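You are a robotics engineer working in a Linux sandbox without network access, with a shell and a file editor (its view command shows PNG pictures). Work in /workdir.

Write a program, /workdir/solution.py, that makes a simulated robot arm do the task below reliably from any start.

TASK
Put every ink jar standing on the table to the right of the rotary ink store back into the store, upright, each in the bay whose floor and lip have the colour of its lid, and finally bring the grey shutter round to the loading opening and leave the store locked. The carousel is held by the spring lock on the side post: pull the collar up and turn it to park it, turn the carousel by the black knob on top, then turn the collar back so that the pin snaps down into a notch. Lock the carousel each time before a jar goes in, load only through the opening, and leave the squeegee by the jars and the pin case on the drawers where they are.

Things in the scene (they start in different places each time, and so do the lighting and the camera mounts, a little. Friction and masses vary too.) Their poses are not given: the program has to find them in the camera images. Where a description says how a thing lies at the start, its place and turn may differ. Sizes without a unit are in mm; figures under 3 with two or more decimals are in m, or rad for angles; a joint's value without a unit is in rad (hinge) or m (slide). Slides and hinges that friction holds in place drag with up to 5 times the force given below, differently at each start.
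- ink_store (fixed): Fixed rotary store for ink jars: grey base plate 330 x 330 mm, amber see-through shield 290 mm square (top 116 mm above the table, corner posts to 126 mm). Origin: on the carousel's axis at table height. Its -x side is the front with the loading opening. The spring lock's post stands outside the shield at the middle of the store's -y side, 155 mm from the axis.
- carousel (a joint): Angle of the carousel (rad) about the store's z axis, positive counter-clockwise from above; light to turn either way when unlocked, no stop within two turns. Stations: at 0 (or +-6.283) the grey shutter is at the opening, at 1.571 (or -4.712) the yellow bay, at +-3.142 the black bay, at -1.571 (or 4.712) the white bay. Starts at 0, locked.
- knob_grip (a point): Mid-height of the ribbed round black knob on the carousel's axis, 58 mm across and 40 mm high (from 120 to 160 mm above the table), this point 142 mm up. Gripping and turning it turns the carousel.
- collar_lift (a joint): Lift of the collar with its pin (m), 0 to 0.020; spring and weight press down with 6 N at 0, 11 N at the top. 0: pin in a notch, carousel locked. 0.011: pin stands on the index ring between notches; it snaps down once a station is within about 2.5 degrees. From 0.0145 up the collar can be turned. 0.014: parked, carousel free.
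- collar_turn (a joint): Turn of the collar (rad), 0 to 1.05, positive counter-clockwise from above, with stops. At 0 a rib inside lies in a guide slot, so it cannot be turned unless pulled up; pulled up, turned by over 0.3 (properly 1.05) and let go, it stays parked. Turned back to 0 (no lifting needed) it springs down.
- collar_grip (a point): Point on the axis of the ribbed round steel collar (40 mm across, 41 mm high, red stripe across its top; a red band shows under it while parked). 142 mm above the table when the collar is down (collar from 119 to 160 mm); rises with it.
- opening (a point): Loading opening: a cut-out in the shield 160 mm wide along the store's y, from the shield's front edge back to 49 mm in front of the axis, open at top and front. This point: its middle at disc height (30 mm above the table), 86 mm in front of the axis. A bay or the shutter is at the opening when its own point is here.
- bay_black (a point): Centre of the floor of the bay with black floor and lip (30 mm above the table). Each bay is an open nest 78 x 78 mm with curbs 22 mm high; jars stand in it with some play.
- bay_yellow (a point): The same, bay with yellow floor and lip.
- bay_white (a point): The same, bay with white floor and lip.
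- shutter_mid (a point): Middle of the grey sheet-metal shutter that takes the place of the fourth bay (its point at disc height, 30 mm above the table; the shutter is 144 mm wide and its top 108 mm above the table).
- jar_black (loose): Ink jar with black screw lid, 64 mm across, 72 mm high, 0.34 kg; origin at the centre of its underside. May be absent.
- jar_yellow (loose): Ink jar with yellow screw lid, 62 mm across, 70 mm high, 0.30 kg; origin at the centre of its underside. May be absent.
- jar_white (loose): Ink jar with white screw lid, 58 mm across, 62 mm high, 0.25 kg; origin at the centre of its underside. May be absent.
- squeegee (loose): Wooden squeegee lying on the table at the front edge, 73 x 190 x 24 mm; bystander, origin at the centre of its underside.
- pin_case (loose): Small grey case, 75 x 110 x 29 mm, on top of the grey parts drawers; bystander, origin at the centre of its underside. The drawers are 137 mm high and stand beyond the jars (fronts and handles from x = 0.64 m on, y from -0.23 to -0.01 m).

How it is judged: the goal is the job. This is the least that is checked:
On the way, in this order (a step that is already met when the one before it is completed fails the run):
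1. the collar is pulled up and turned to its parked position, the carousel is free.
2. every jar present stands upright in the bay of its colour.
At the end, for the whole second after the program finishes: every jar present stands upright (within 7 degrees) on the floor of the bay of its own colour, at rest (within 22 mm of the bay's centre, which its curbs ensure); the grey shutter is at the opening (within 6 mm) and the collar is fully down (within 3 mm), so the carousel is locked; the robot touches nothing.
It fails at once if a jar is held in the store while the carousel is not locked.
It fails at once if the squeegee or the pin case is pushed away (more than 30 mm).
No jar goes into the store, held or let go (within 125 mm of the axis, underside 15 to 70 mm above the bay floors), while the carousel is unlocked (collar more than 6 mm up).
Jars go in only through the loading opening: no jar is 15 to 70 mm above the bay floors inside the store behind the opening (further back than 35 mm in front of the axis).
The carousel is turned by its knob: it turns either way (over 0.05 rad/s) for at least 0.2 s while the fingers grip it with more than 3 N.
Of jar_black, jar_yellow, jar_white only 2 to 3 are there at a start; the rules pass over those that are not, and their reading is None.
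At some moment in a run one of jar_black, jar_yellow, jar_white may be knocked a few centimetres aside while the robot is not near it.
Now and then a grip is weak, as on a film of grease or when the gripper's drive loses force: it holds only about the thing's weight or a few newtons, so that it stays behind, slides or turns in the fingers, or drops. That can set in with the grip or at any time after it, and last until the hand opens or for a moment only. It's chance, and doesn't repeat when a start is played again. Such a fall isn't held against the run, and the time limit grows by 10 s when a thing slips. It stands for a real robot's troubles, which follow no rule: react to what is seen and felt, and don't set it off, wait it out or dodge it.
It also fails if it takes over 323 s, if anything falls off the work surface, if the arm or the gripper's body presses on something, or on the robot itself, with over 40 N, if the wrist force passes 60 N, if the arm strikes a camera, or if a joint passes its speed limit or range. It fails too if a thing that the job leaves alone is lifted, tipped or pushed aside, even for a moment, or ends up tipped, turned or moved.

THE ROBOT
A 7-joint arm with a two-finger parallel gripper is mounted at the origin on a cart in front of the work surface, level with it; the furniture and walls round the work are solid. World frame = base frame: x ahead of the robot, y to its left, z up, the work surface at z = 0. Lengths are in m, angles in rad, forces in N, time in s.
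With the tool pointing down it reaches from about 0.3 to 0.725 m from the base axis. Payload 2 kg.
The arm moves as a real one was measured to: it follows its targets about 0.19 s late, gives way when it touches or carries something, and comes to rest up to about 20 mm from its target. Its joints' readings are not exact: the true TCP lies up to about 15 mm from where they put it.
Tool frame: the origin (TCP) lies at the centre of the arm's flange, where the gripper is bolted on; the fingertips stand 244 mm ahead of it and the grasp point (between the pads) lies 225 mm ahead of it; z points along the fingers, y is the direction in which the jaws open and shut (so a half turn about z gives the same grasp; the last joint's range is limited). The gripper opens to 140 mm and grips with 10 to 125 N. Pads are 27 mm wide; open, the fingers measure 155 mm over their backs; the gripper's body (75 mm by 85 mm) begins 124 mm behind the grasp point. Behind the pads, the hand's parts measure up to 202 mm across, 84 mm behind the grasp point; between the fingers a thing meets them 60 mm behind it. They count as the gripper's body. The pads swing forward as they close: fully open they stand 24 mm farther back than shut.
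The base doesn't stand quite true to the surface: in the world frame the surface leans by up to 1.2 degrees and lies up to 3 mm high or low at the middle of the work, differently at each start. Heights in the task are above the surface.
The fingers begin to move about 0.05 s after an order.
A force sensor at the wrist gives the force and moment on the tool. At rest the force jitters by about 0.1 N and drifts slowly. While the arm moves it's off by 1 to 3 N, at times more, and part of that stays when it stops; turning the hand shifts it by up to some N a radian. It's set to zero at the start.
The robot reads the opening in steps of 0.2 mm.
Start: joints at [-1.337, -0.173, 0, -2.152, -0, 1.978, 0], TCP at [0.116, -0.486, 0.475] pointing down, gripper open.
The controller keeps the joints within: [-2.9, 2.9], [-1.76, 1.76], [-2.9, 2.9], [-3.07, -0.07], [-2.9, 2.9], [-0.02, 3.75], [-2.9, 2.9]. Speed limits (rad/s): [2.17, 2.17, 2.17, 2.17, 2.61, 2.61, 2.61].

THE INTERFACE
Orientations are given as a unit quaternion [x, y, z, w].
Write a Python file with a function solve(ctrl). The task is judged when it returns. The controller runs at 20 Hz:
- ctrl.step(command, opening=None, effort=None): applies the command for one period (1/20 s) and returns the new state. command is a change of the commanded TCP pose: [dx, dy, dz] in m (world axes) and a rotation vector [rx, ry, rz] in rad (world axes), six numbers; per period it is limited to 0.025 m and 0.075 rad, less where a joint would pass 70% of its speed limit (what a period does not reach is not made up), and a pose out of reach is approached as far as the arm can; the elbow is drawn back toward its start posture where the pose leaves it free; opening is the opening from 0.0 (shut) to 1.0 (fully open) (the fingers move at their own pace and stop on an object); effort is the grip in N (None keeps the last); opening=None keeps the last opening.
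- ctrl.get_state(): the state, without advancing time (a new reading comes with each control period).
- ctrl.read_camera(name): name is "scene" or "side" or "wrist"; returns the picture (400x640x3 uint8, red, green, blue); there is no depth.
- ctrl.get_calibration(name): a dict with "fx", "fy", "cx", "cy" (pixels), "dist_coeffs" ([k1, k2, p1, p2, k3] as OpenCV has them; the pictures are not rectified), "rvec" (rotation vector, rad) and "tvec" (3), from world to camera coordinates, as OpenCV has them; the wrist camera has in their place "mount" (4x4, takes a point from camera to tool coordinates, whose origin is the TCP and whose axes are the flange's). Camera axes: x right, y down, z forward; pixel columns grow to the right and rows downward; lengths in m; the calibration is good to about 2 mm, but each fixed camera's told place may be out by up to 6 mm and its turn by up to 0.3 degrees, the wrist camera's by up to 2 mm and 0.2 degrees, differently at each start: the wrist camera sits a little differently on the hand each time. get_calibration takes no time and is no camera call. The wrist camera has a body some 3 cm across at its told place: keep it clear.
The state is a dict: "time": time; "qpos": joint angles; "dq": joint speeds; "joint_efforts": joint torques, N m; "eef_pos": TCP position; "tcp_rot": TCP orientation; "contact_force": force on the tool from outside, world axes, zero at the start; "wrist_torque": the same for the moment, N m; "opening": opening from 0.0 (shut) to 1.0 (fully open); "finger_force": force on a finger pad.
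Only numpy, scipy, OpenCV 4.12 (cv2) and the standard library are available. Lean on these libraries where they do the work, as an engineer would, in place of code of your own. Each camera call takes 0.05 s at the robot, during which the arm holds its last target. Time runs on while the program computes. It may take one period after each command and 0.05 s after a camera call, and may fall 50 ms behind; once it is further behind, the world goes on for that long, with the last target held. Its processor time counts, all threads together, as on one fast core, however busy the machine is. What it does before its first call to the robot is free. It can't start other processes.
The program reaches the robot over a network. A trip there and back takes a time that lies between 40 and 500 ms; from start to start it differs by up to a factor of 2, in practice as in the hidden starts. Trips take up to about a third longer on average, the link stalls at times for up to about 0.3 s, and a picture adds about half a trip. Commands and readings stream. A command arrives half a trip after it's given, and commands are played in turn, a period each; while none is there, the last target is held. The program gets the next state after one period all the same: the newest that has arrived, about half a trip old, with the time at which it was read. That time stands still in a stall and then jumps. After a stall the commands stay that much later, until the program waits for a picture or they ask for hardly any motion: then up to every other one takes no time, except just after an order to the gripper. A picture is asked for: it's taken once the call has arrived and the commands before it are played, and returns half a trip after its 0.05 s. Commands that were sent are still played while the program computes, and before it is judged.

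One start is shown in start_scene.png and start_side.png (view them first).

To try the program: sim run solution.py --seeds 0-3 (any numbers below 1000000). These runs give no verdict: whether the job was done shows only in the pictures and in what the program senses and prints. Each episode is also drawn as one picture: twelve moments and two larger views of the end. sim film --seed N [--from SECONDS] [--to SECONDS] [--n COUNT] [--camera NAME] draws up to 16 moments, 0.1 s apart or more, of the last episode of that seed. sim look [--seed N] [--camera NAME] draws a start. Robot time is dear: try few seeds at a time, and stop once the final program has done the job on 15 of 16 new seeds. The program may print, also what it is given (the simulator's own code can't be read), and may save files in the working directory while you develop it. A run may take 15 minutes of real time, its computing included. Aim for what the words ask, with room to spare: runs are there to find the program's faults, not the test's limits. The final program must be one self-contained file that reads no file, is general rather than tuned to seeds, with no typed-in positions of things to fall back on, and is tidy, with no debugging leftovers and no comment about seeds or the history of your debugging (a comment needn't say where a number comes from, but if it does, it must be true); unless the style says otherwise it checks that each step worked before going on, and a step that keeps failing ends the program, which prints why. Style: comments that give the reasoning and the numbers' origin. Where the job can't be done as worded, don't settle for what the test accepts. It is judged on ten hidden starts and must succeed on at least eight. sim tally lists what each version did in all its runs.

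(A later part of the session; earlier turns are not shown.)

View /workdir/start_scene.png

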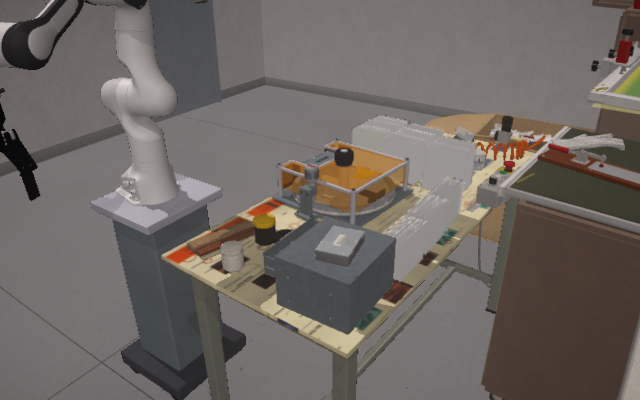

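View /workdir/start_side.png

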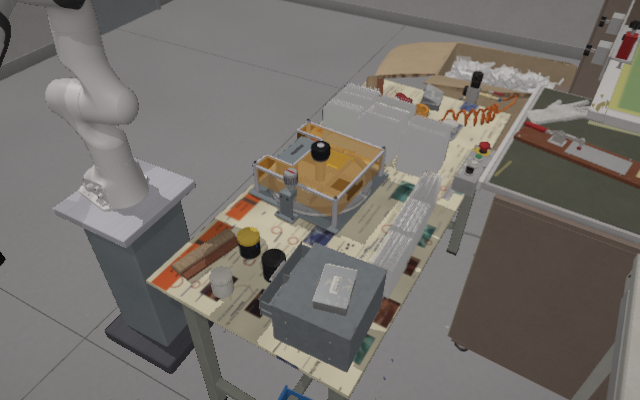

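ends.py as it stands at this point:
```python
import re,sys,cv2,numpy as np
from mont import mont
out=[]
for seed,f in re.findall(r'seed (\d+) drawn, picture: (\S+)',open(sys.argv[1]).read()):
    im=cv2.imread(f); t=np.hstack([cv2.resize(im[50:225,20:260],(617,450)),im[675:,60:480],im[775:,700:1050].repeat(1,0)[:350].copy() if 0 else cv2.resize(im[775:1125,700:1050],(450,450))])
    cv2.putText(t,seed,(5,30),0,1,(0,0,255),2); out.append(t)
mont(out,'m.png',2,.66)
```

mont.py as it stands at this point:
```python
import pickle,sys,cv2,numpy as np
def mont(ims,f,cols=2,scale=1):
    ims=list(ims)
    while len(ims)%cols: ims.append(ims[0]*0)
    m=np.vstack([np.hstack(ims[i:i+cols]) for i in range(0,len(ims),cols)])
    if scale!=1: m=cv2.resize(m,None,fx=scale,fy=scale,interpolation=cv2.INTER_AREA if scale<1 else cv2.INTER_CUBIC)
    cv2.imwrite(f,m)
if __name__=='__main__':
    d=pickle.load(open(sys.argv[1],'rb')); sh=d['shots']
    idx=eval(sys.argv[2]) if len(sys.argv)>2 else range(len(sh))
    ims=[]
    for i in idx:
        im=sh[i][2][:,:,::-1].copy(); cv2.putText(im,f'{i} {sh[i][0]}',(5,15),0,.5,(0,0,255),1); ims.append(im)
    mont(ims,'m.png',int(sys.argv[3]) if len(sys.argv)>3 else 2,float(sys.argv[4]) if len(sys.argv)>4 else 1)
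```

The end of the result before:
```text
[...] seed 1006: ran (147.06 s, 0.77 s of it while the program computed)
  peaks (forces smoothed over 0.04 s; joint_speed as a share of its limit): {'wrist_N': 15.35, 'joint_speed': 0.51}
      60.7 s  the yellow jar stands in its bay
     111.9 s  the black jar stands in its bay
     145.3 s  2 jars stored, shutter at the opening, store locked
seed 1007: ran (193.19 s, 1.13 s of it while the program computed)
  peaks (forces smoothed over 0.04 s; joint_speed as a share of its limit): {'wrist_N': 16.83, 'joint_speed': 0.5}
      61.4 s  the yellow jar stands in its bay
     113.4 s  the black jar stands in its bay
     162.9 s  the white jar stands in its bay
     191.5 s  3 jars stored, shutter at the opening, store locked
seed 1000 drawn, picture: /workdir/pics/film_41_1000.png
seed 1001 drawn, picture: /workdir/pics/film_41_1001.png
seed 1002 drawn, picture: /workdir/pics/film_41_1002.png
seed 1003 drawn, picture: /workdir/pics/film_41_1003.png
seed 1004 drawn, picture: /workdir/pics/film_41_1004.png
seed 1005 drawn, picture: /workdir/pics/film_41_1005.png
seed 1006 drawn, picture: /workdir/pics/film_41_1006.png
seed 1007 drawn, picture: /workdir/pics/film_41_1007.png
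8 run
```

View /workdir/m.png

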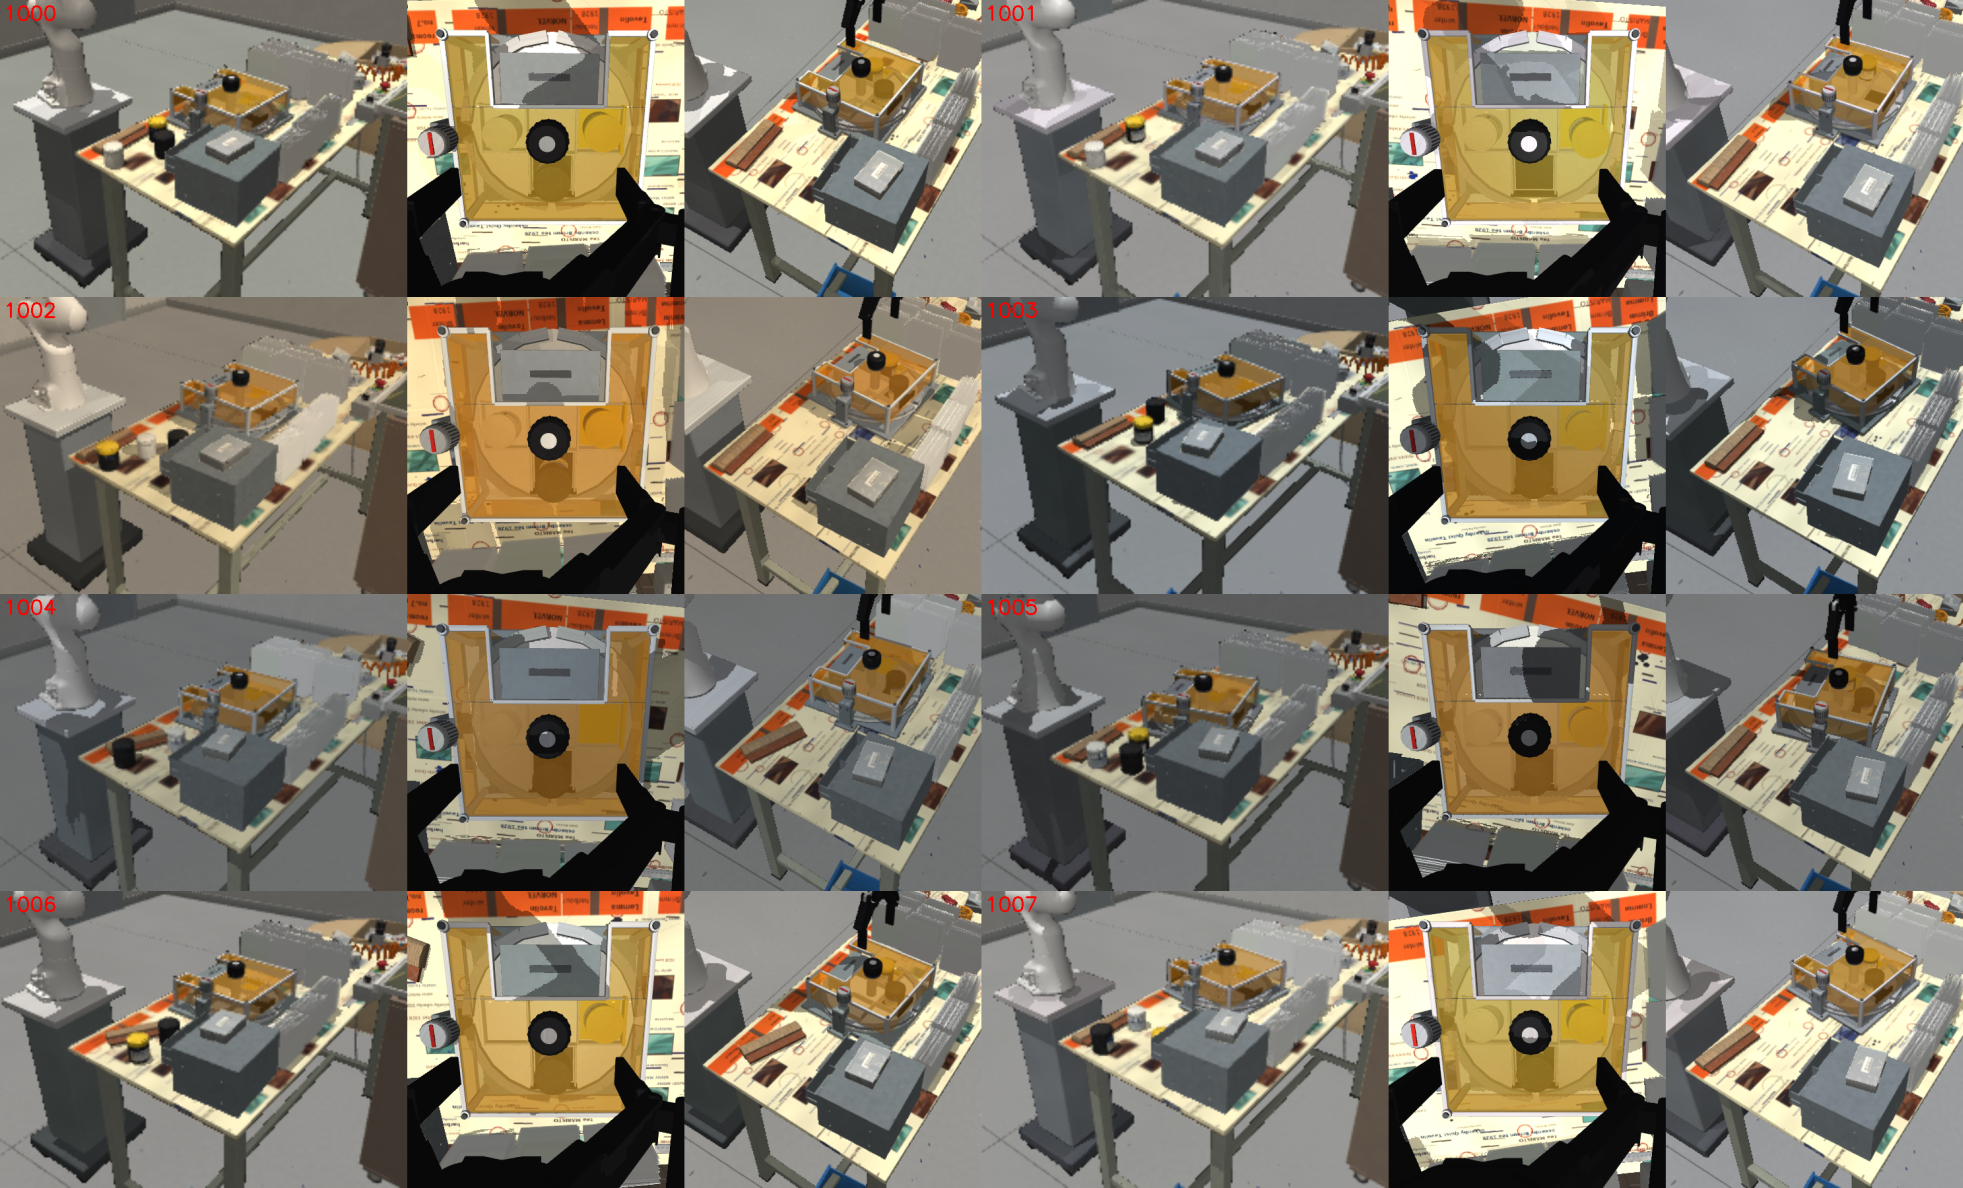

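```bash
cd /workdir; md5sum solution.py; sim run solution.py --seeds 1008-1015 > v2.txt; grep -v "collar up\|printed\|picking\|drawn" v2.txt; python3 ends.py v2.txt; for f in v1.txt v2.txt; do grep -B2 "jars stored" $f | grep "collar up" | tail -16 | grep -v "up 13\|up 14"; done; sim tally | tail -5
```

View /workdir/m.png

```text
a4aad94258112b0b1b8ef516b2a2a4b0  solution.py
seed 1008: ran (197.27 s, 0.93 s of it while the program computed)
  peaks (forces smoothed over 0.04 s; joint_speed as a share of its limit): {'wrist_N': 14.95, 'joint_speed': 0.51}
      48.2 s  the grip is failing
      69.5 s  the yellow jar stands in its bay
     117.2 s  the black jar stands in its bay
     167.4 s  the white jar stands in its bay
     195.6 s  3 jars stored, shutter at the opening, store locked
seed 1009: ran (140.14 s, 0.57 s of it while the program computed)
  peaks (forces smoothed over 0.04 s; joint_speed as a share of its limit): {'wrist_N': 26.78, 'joint_speed': 0.51}
      60.5 s  the yellow jar stands in its bay
     111.0 s  the white jar stands in its bay
     138.6 s  2 jars stored, shutter at the opening, store locked
seed 1010: ran (145.46 s, 0.88 s of it while the program computed)
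  peaks (forces smoothed over 0.04 s; joint_speed as a share of its limit): {'wrist_N': 17.27, 'joint_speed': 0.51}
      65.6 s  the black jar stands in its bay
     115.5 s  the white jar stands in its bay
     143.7 s  2 jars stored, shutter at the opening, store locked
seed 1011: ran (194.21 s, 0.92 s of it while the program computed)
  peaks (forces smoothed over 0.04 s; joint_speed as a share of its limit): {'wrist_N': 16.59, 'joint_speed': 0.51}
      62.0 s  the yellow jar stands in its bay
     112.8 s  the black jar stands in its bay
     162.4 s  the white jar stands in its bay
     192.5 s  3 jars stored, shutter at the opening, store locked
seed 1012: ran (181.16 s, 0.9 s of it while the program computed)
  peaks (forces smoothed over 0.04 s; joint_speed as a share of its limit): {'wrist_N': 16.13, 'joint_speed': 0.5}
      58.2 s  the yellow jar stands in its bay
     105.1 s  the black jar stands in its bay
     151.5 s  the white jar stands in its bay
     179.6 s  3 jars stored, shutter at the opening, store locked
seed 1013: ran (145.65 s, 0.53 s of it while the program computed)
  peaks (forces smoothed over 0.04 s; joint_speed as a share of its limit): {'wrist_N': 17.15, 'joint_speed': 0.51}
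      60.6 s  the yellow jar stands in its bay
     110.3 s  the black jar stands in its bay
     144.0 s  2 jars stored, shutter at the opening, store locked
seed 1014: ran (189.16 s, 1.28 s of it while the program computed)
  peaks (forces smoothed over 0.04 s; joint_speed as a share of its limit): {'wrist_N': 16.62, 'joint_speed': 0.51}
      58.0 s  the yellow jar stands in its bay
     109.5 s  the black jar stands in its bay
     159.1 s  the white jar stands in its bay
     187.5 s  3 jars stored, shutter at the opening, store locked
seed 1015: ran (145.26 s, 1.09 s of it while the program computed)
  peaks (forces smoothed over 0.04 s; joint_speed as a share of its limit): {'wrist_N': 16.03, 'joint_speed': 0.51}
      56.5 s  the yellow jar stands in its bay
      96.1 s  the grip is failing
     116.5 s  the white jar stands in its bay
     143.6 s  2 jars stored, shutter at the opening, store locked
8 run
     180.4 s  collar up -1 mm and turned 0.01, carousel at 359.4 degrees
     140.2 s  collar up -1 mm and turned -0.01, carousel at 359.9 degrees
     186.1 s  collar up -0 mm and turned -0.00, carousel at 359.8 degrees
     143.8 s  collar up -1 mm and turned -0.00, carousel at 359.8 degrees
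     139.4 s  collar up -1 mm and turned -0.00, carousel at 359.8 degrees
     181.7 s  collar up -1 mm and turned 0.00, carousel at 359.9 degrees
     145.3 s  collar up -1 mm and turned -0.01, carousel at 360.0 degrees
     191.5 s  collar up -1 mm and turned 0.00, carousel at 359.8 degrees
     195.6 s  collar up -1 mm and turned -0.00, carousel at 359.7 degrees
     138.6 s  collar up -1 mm and turned -0.01, carousel at 359.5 degrees
     143.7 s  collar up -1 mm and turned -0.00, carousel at 359.5 degrees
     192.5 s  collar up -0 mm and turned -0.01, carousel at 360.2 degrees
     179.6 s  collar up -1 mm and turned -0.00, carousel at 360.1 degrees
     144.0 s  collar up -1 mm and turned -0.00, carousel at 360.2 degrees
     187.5 s  collar up -1 mm and turned -0.00, carousel at 359.4 degrees
     143.6 s  collar up -1 mm and turned -0.01, carousel at 359.9 degrees
version 11, e5.py: 1 runs, on seeds 4; peak wrist force 9 N, highest fall 696 mm, largest shift of a thing to be left alone 18 mm
version 12, e6.py: 1 runs, on seeds 8; peak wrist force 4 N, highest fall 0 mm, largest shift of a thing to be left alone 0 mm
version 13, dev.py: 4 runs, on seeds 4,9,21-22; peak wrist force 18 N, highest fall 0 mm, largest shift of a thing to be left alone 0 mm
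version 14, inj3.py: 1 runs, on seeds 12; peak wrist force 17 N, highest fall 0 mm, largest shift of a thing to be left alone 0 mm
version 15, solution.py as it stands: 16 runs, on seeds 1000-1015; peak wrist force 27 N, highest fall 0 mm, largest shift of a thing to be left alone 30 mm
```

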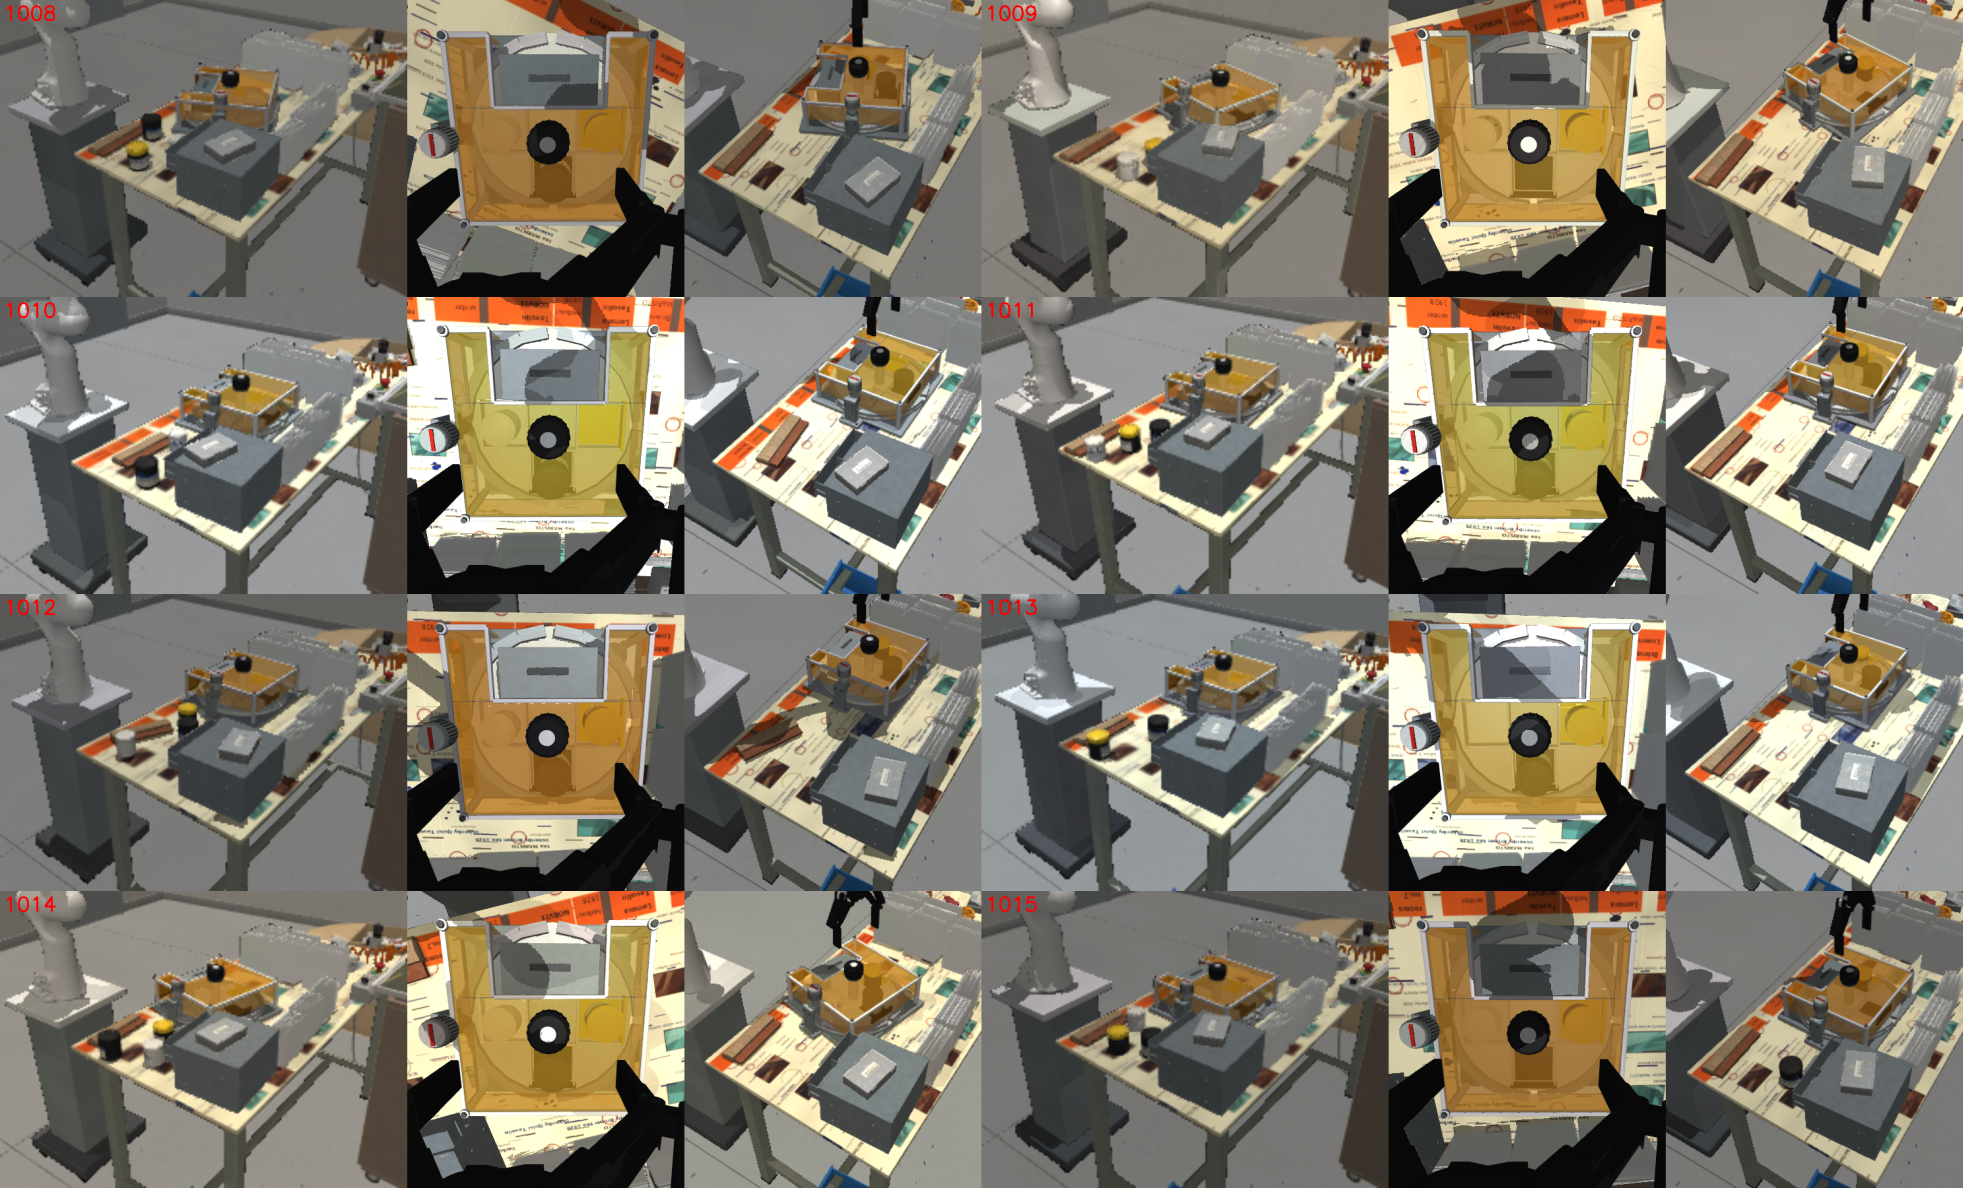

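```bash
cd /workdir; sim tally | cut -c1-200; for s in $(seq 1000 1015); do sim film --seed $s --n 2 --camera side >/dev/null; done; ls -t pics | head -3; python3 -c "
import cv2,glob,os
f=sorted(glob.glob('pics/part*'),key=os.path.getmtime)[-1]; print(f,cv2.imread(f).shape)"; sed -n '/seed 1015/,$p' v2.txt | head -30
```

```text
versions 1-3: 4 runs
version 4, e3.py: 1 runs, on seeds 2; peak wrist force 19 N, highest fall 0 mm, largest shift of a thing to be left alone 0 mm
version 5, e4.py: 6 runs, on seeds 7,14,16,18,20,23; peak wrist force 2 N, highest fall 0 mm, largest shift of a thing to be left alone 0 mm
version 6, dev.py: 1 runs, on seeds 7; peak wrist force 17 N, highest fall 0 mm, largest shift of a thing to be left alone 13 mm
version 7, dev.py: 4 runs, on seeds 7,16,18,20; peak wrist force 17 N, highest fall 0 mm, largest shift of a thing to be left alone 13 mm
version 8, dev.py: 8 runs, on seeds 6,9-10,13-16,22; peak wrist force 18 N, highest fall 0 mm, largest shift of a thing to be left alone 9 mm
version 9, inj1.py: 1 runs, on seeds 22; peak wrist force 14 N, highest fall 169 mm, largest shift of a thing to be left alone 0 mm
version 10, inj2.py: 1 runs, on seeds 13; peak wrist force 17 N, highest fall 126 mm, largest shift of a thing to be left alone 0 mm
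version 11, e5.py: 1 runs, on seeds 4; peak wrist force 9 N, highest fall 696 mm, largest shift of a thing to be left alone 18 mm
version 12, e6.py: 1 runs, on seeds 8; peak wrist force 4 N, highest fall 0 mm, largest shift of a thing to be left alone 0 mm
version 13, dev.py: 4 runs, on seeds 4,9,21-22; peak wrist force 18 N, highest fall 0 mm, largest shift of a thing to be left alone 0 mm
version 14, inj3.py: 1 runs, on seeds 12; peak wrist force 17 N, highest fall 0 mm, largest shift of a thing to be left alone 0 mm
version 15, solution.py as it stands: 16 runs, on seeds 1000-1015; peak wrist force 27 N, highest fall 0 mm, largest shift of a thing to be left alone 30 mm
part_16_1015.png
part_15_1014.png
part_14_1013.png
pics/part_16_1015.png (450, 1200, 3)
seed 1015: ran (145.26 s, 1.09 s of it while the program computed)
  peaks (forces smoothed over 0.04 s; joint_speed as a share of its limit): {'wrist_N': 16.03, 'joint_speed': 0.51}
  printed:
       4.8 s  collar up -1 mm and turned -0.01, carousel at 0.6 degrees
      10.1 s  collar up -0 mm and turned -0.01, carousel at 0.3 degrees
      19.5 s  collar up 13 mm and turned 1.05, carousel at 0.2 degrees
      28.0 s  collar up 13 mm and turned 1.05, carousel at 89.6 degrees
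      37.6 s  collar up -1 mm and turned -0.01, carousel at 89.7 degrees
      41.9 s  picking the yellow jar
      56.5 s  collar up -1 mm and turned -0.01, carousel at 89.6 degrees
      56.5 s  the yellow jar stands in its bay
      66.0 s  collar up 13 mm and turned 1.05, carousel at 89.6 degrees
      78.0 s  collar up 13 mm and turned 1.05, carousel at 269.6 degrees
      87.5 s  collar up -1 mm and turned -0.01, carousel at 269.6 degrees
      92.0 s  picking the white jar
      96.1 s  the grip is failing
     102.0 s  picking the white jar
     116.5 s  collar up -0 mm and turned -0.01, carousel at 269.6 degrees
     116.5 s  the white jar stands in its bay
     126.0 s  collar up 13 mm and turned 1.05, carousel at 269.6 degrees
     135.2 s  collar up 14 mm and turned 1.05, carousel at 359.9 degrees
     143.6 s  collar up -1 mm and turned -0.01, carousel at 359.9 degrees
     143.6 s  2 jars stored, shutter at the opening, store locked
seed 1008 drawn, picture: /workdir/pics/film_49_1008.png
seed 1009 drawn, picture: /workdir/pics/film_49_1009.png
seed 1010 drawn, picture: /workdir/pics/film_49_1010.png
seed 1011 drawn, picture: /workdir/pics/film_49_1011.png
seed 1012 drawn, picture: /workdir/pics/film_49_1012.png
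seed 1013 drawn, picture: /workdir/pics/film_49_1013.png
seed 1014 drawn, picture: /workdir/pics/film_49_1014.png
```

```bash
cd /workdir; python3 -c "
import cv2,glob,os,numpy as np
from mont import mont
out=[]
for s in range(1000,1016):
  im=cv2.imread(glob.glob(f'pics/part_*_{s}.png')[0]); a,b=im[:,:600],im[:,600:]
  d=np.dstack([cv2.cvtColor(b,6)]*2+[cv2.cvtColor(a,6)])[200:420,100:400].copy(); cv2.putText(d,str(s),(5,20),0,.6,(0,255,255),2); out.append(d)
mont(out,'m.png',4,1.6)"
```

View /workdir/m.png

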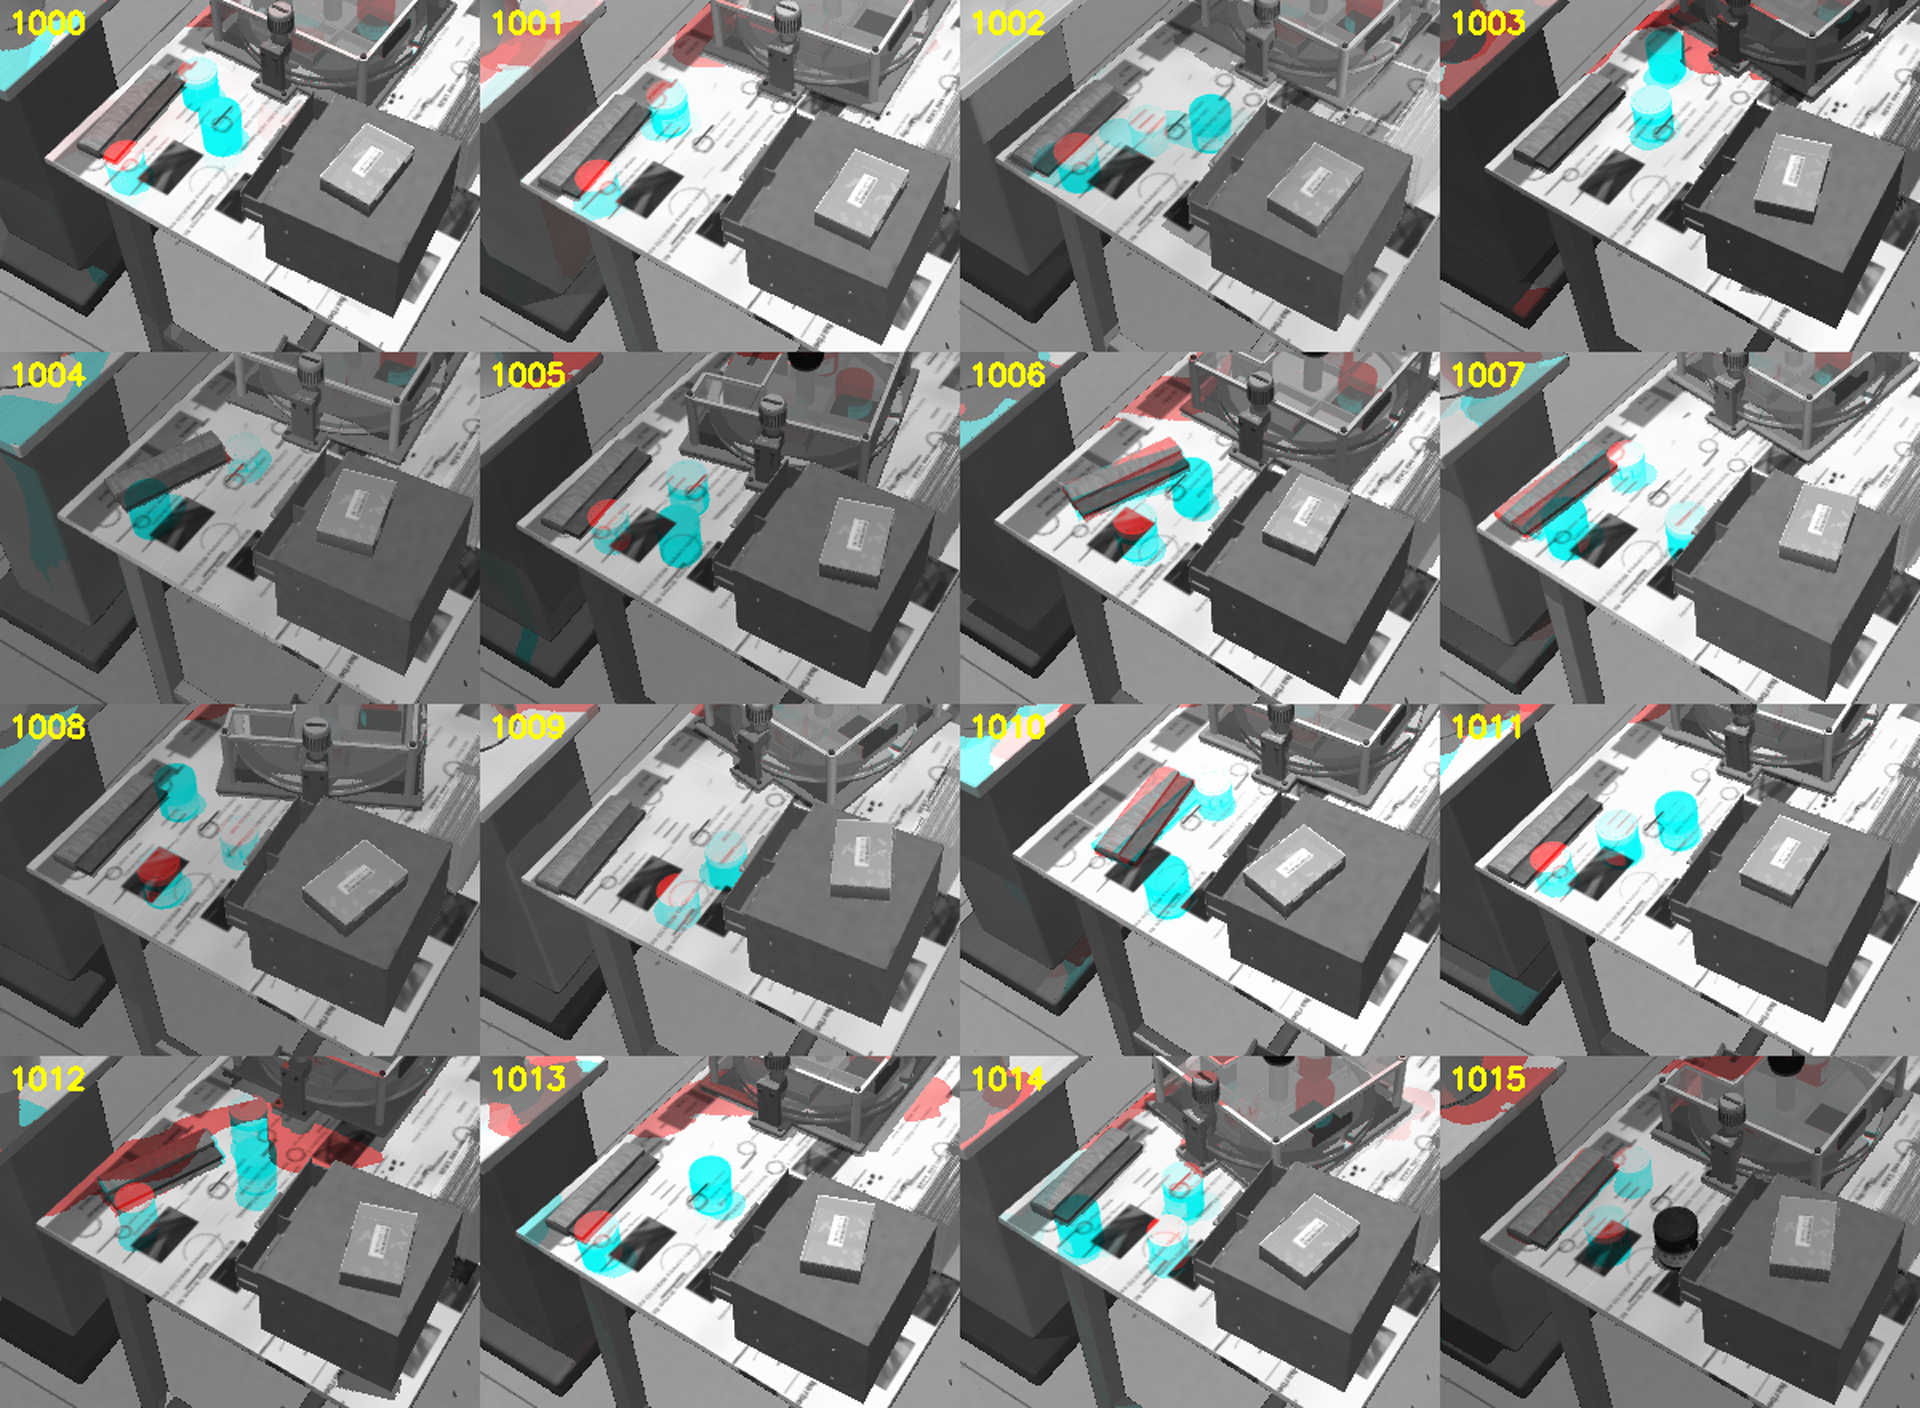

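```bash
cd /workdir; cat > when.py <<'E'
import subprocess,sys,cv2,numpy as np,re
def film(s,*a):
    o=subprocess.run(['sim','film','--seed',str(s),'--camera','side',*map(str,a)],capture_output=True,text=True).stdout
    return cv2.imread(re.search(r'picture: (\S+)',o)[1])
rows=[]
for s in sys.argv[1:]:
    im=film(s,'--from',0,'--to',120,'--n',16); H,W=im.shape[0]//4,im.shape[1]//4
    t=[np.vstack([im[r*H:r*H+14,c*W:c*W+100],im[r*H+70:r*H+190,c*W+50:c*W+150]]) for r in range(4) for c in range(4)]
    rows.append(np.hstack(t))
cv2.imwrite('m.png',cv2.resize(np.vstack([np.vstack([r[:,:800],r[:,800:]]) for r in rows]),None,fx=1.9,fy=1.9,interpolation=cv2.INTER_CUBIC))
E
python3 when.py 1006 1010 1012; for s in 1006 1007 1010 1012; do awk "/^seed $s: ran/,/stored/" v1.txt v2.txt | grep "seed\|picking"; done
```

View /workdir/m.png

```text
seed 1006: ran (147.06 s, 0.77 s of it while the program computed)
      45.2 s  picking the yellow jar
      95.1 s  picking the black jar
seed 1007: ran (193.19 s, 1.13 s of it while the program computed)
      44.5 s  picking the yellow jar
      94.9 s  picking the black jar
     147.1 s  picking the white jar
seed 1010: ran (145.46 s, 0.88 s of it while the program computed)
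      49.0 s  picking the black jar
      99.2 s  picking the white jar
seed 1012: ran (181.16 s, 0.9 s of it while the program computed)
      42.8 s  picking the yellow jar
      89.7 s  picking the black jar
     136.1 s  picking the white jar
```

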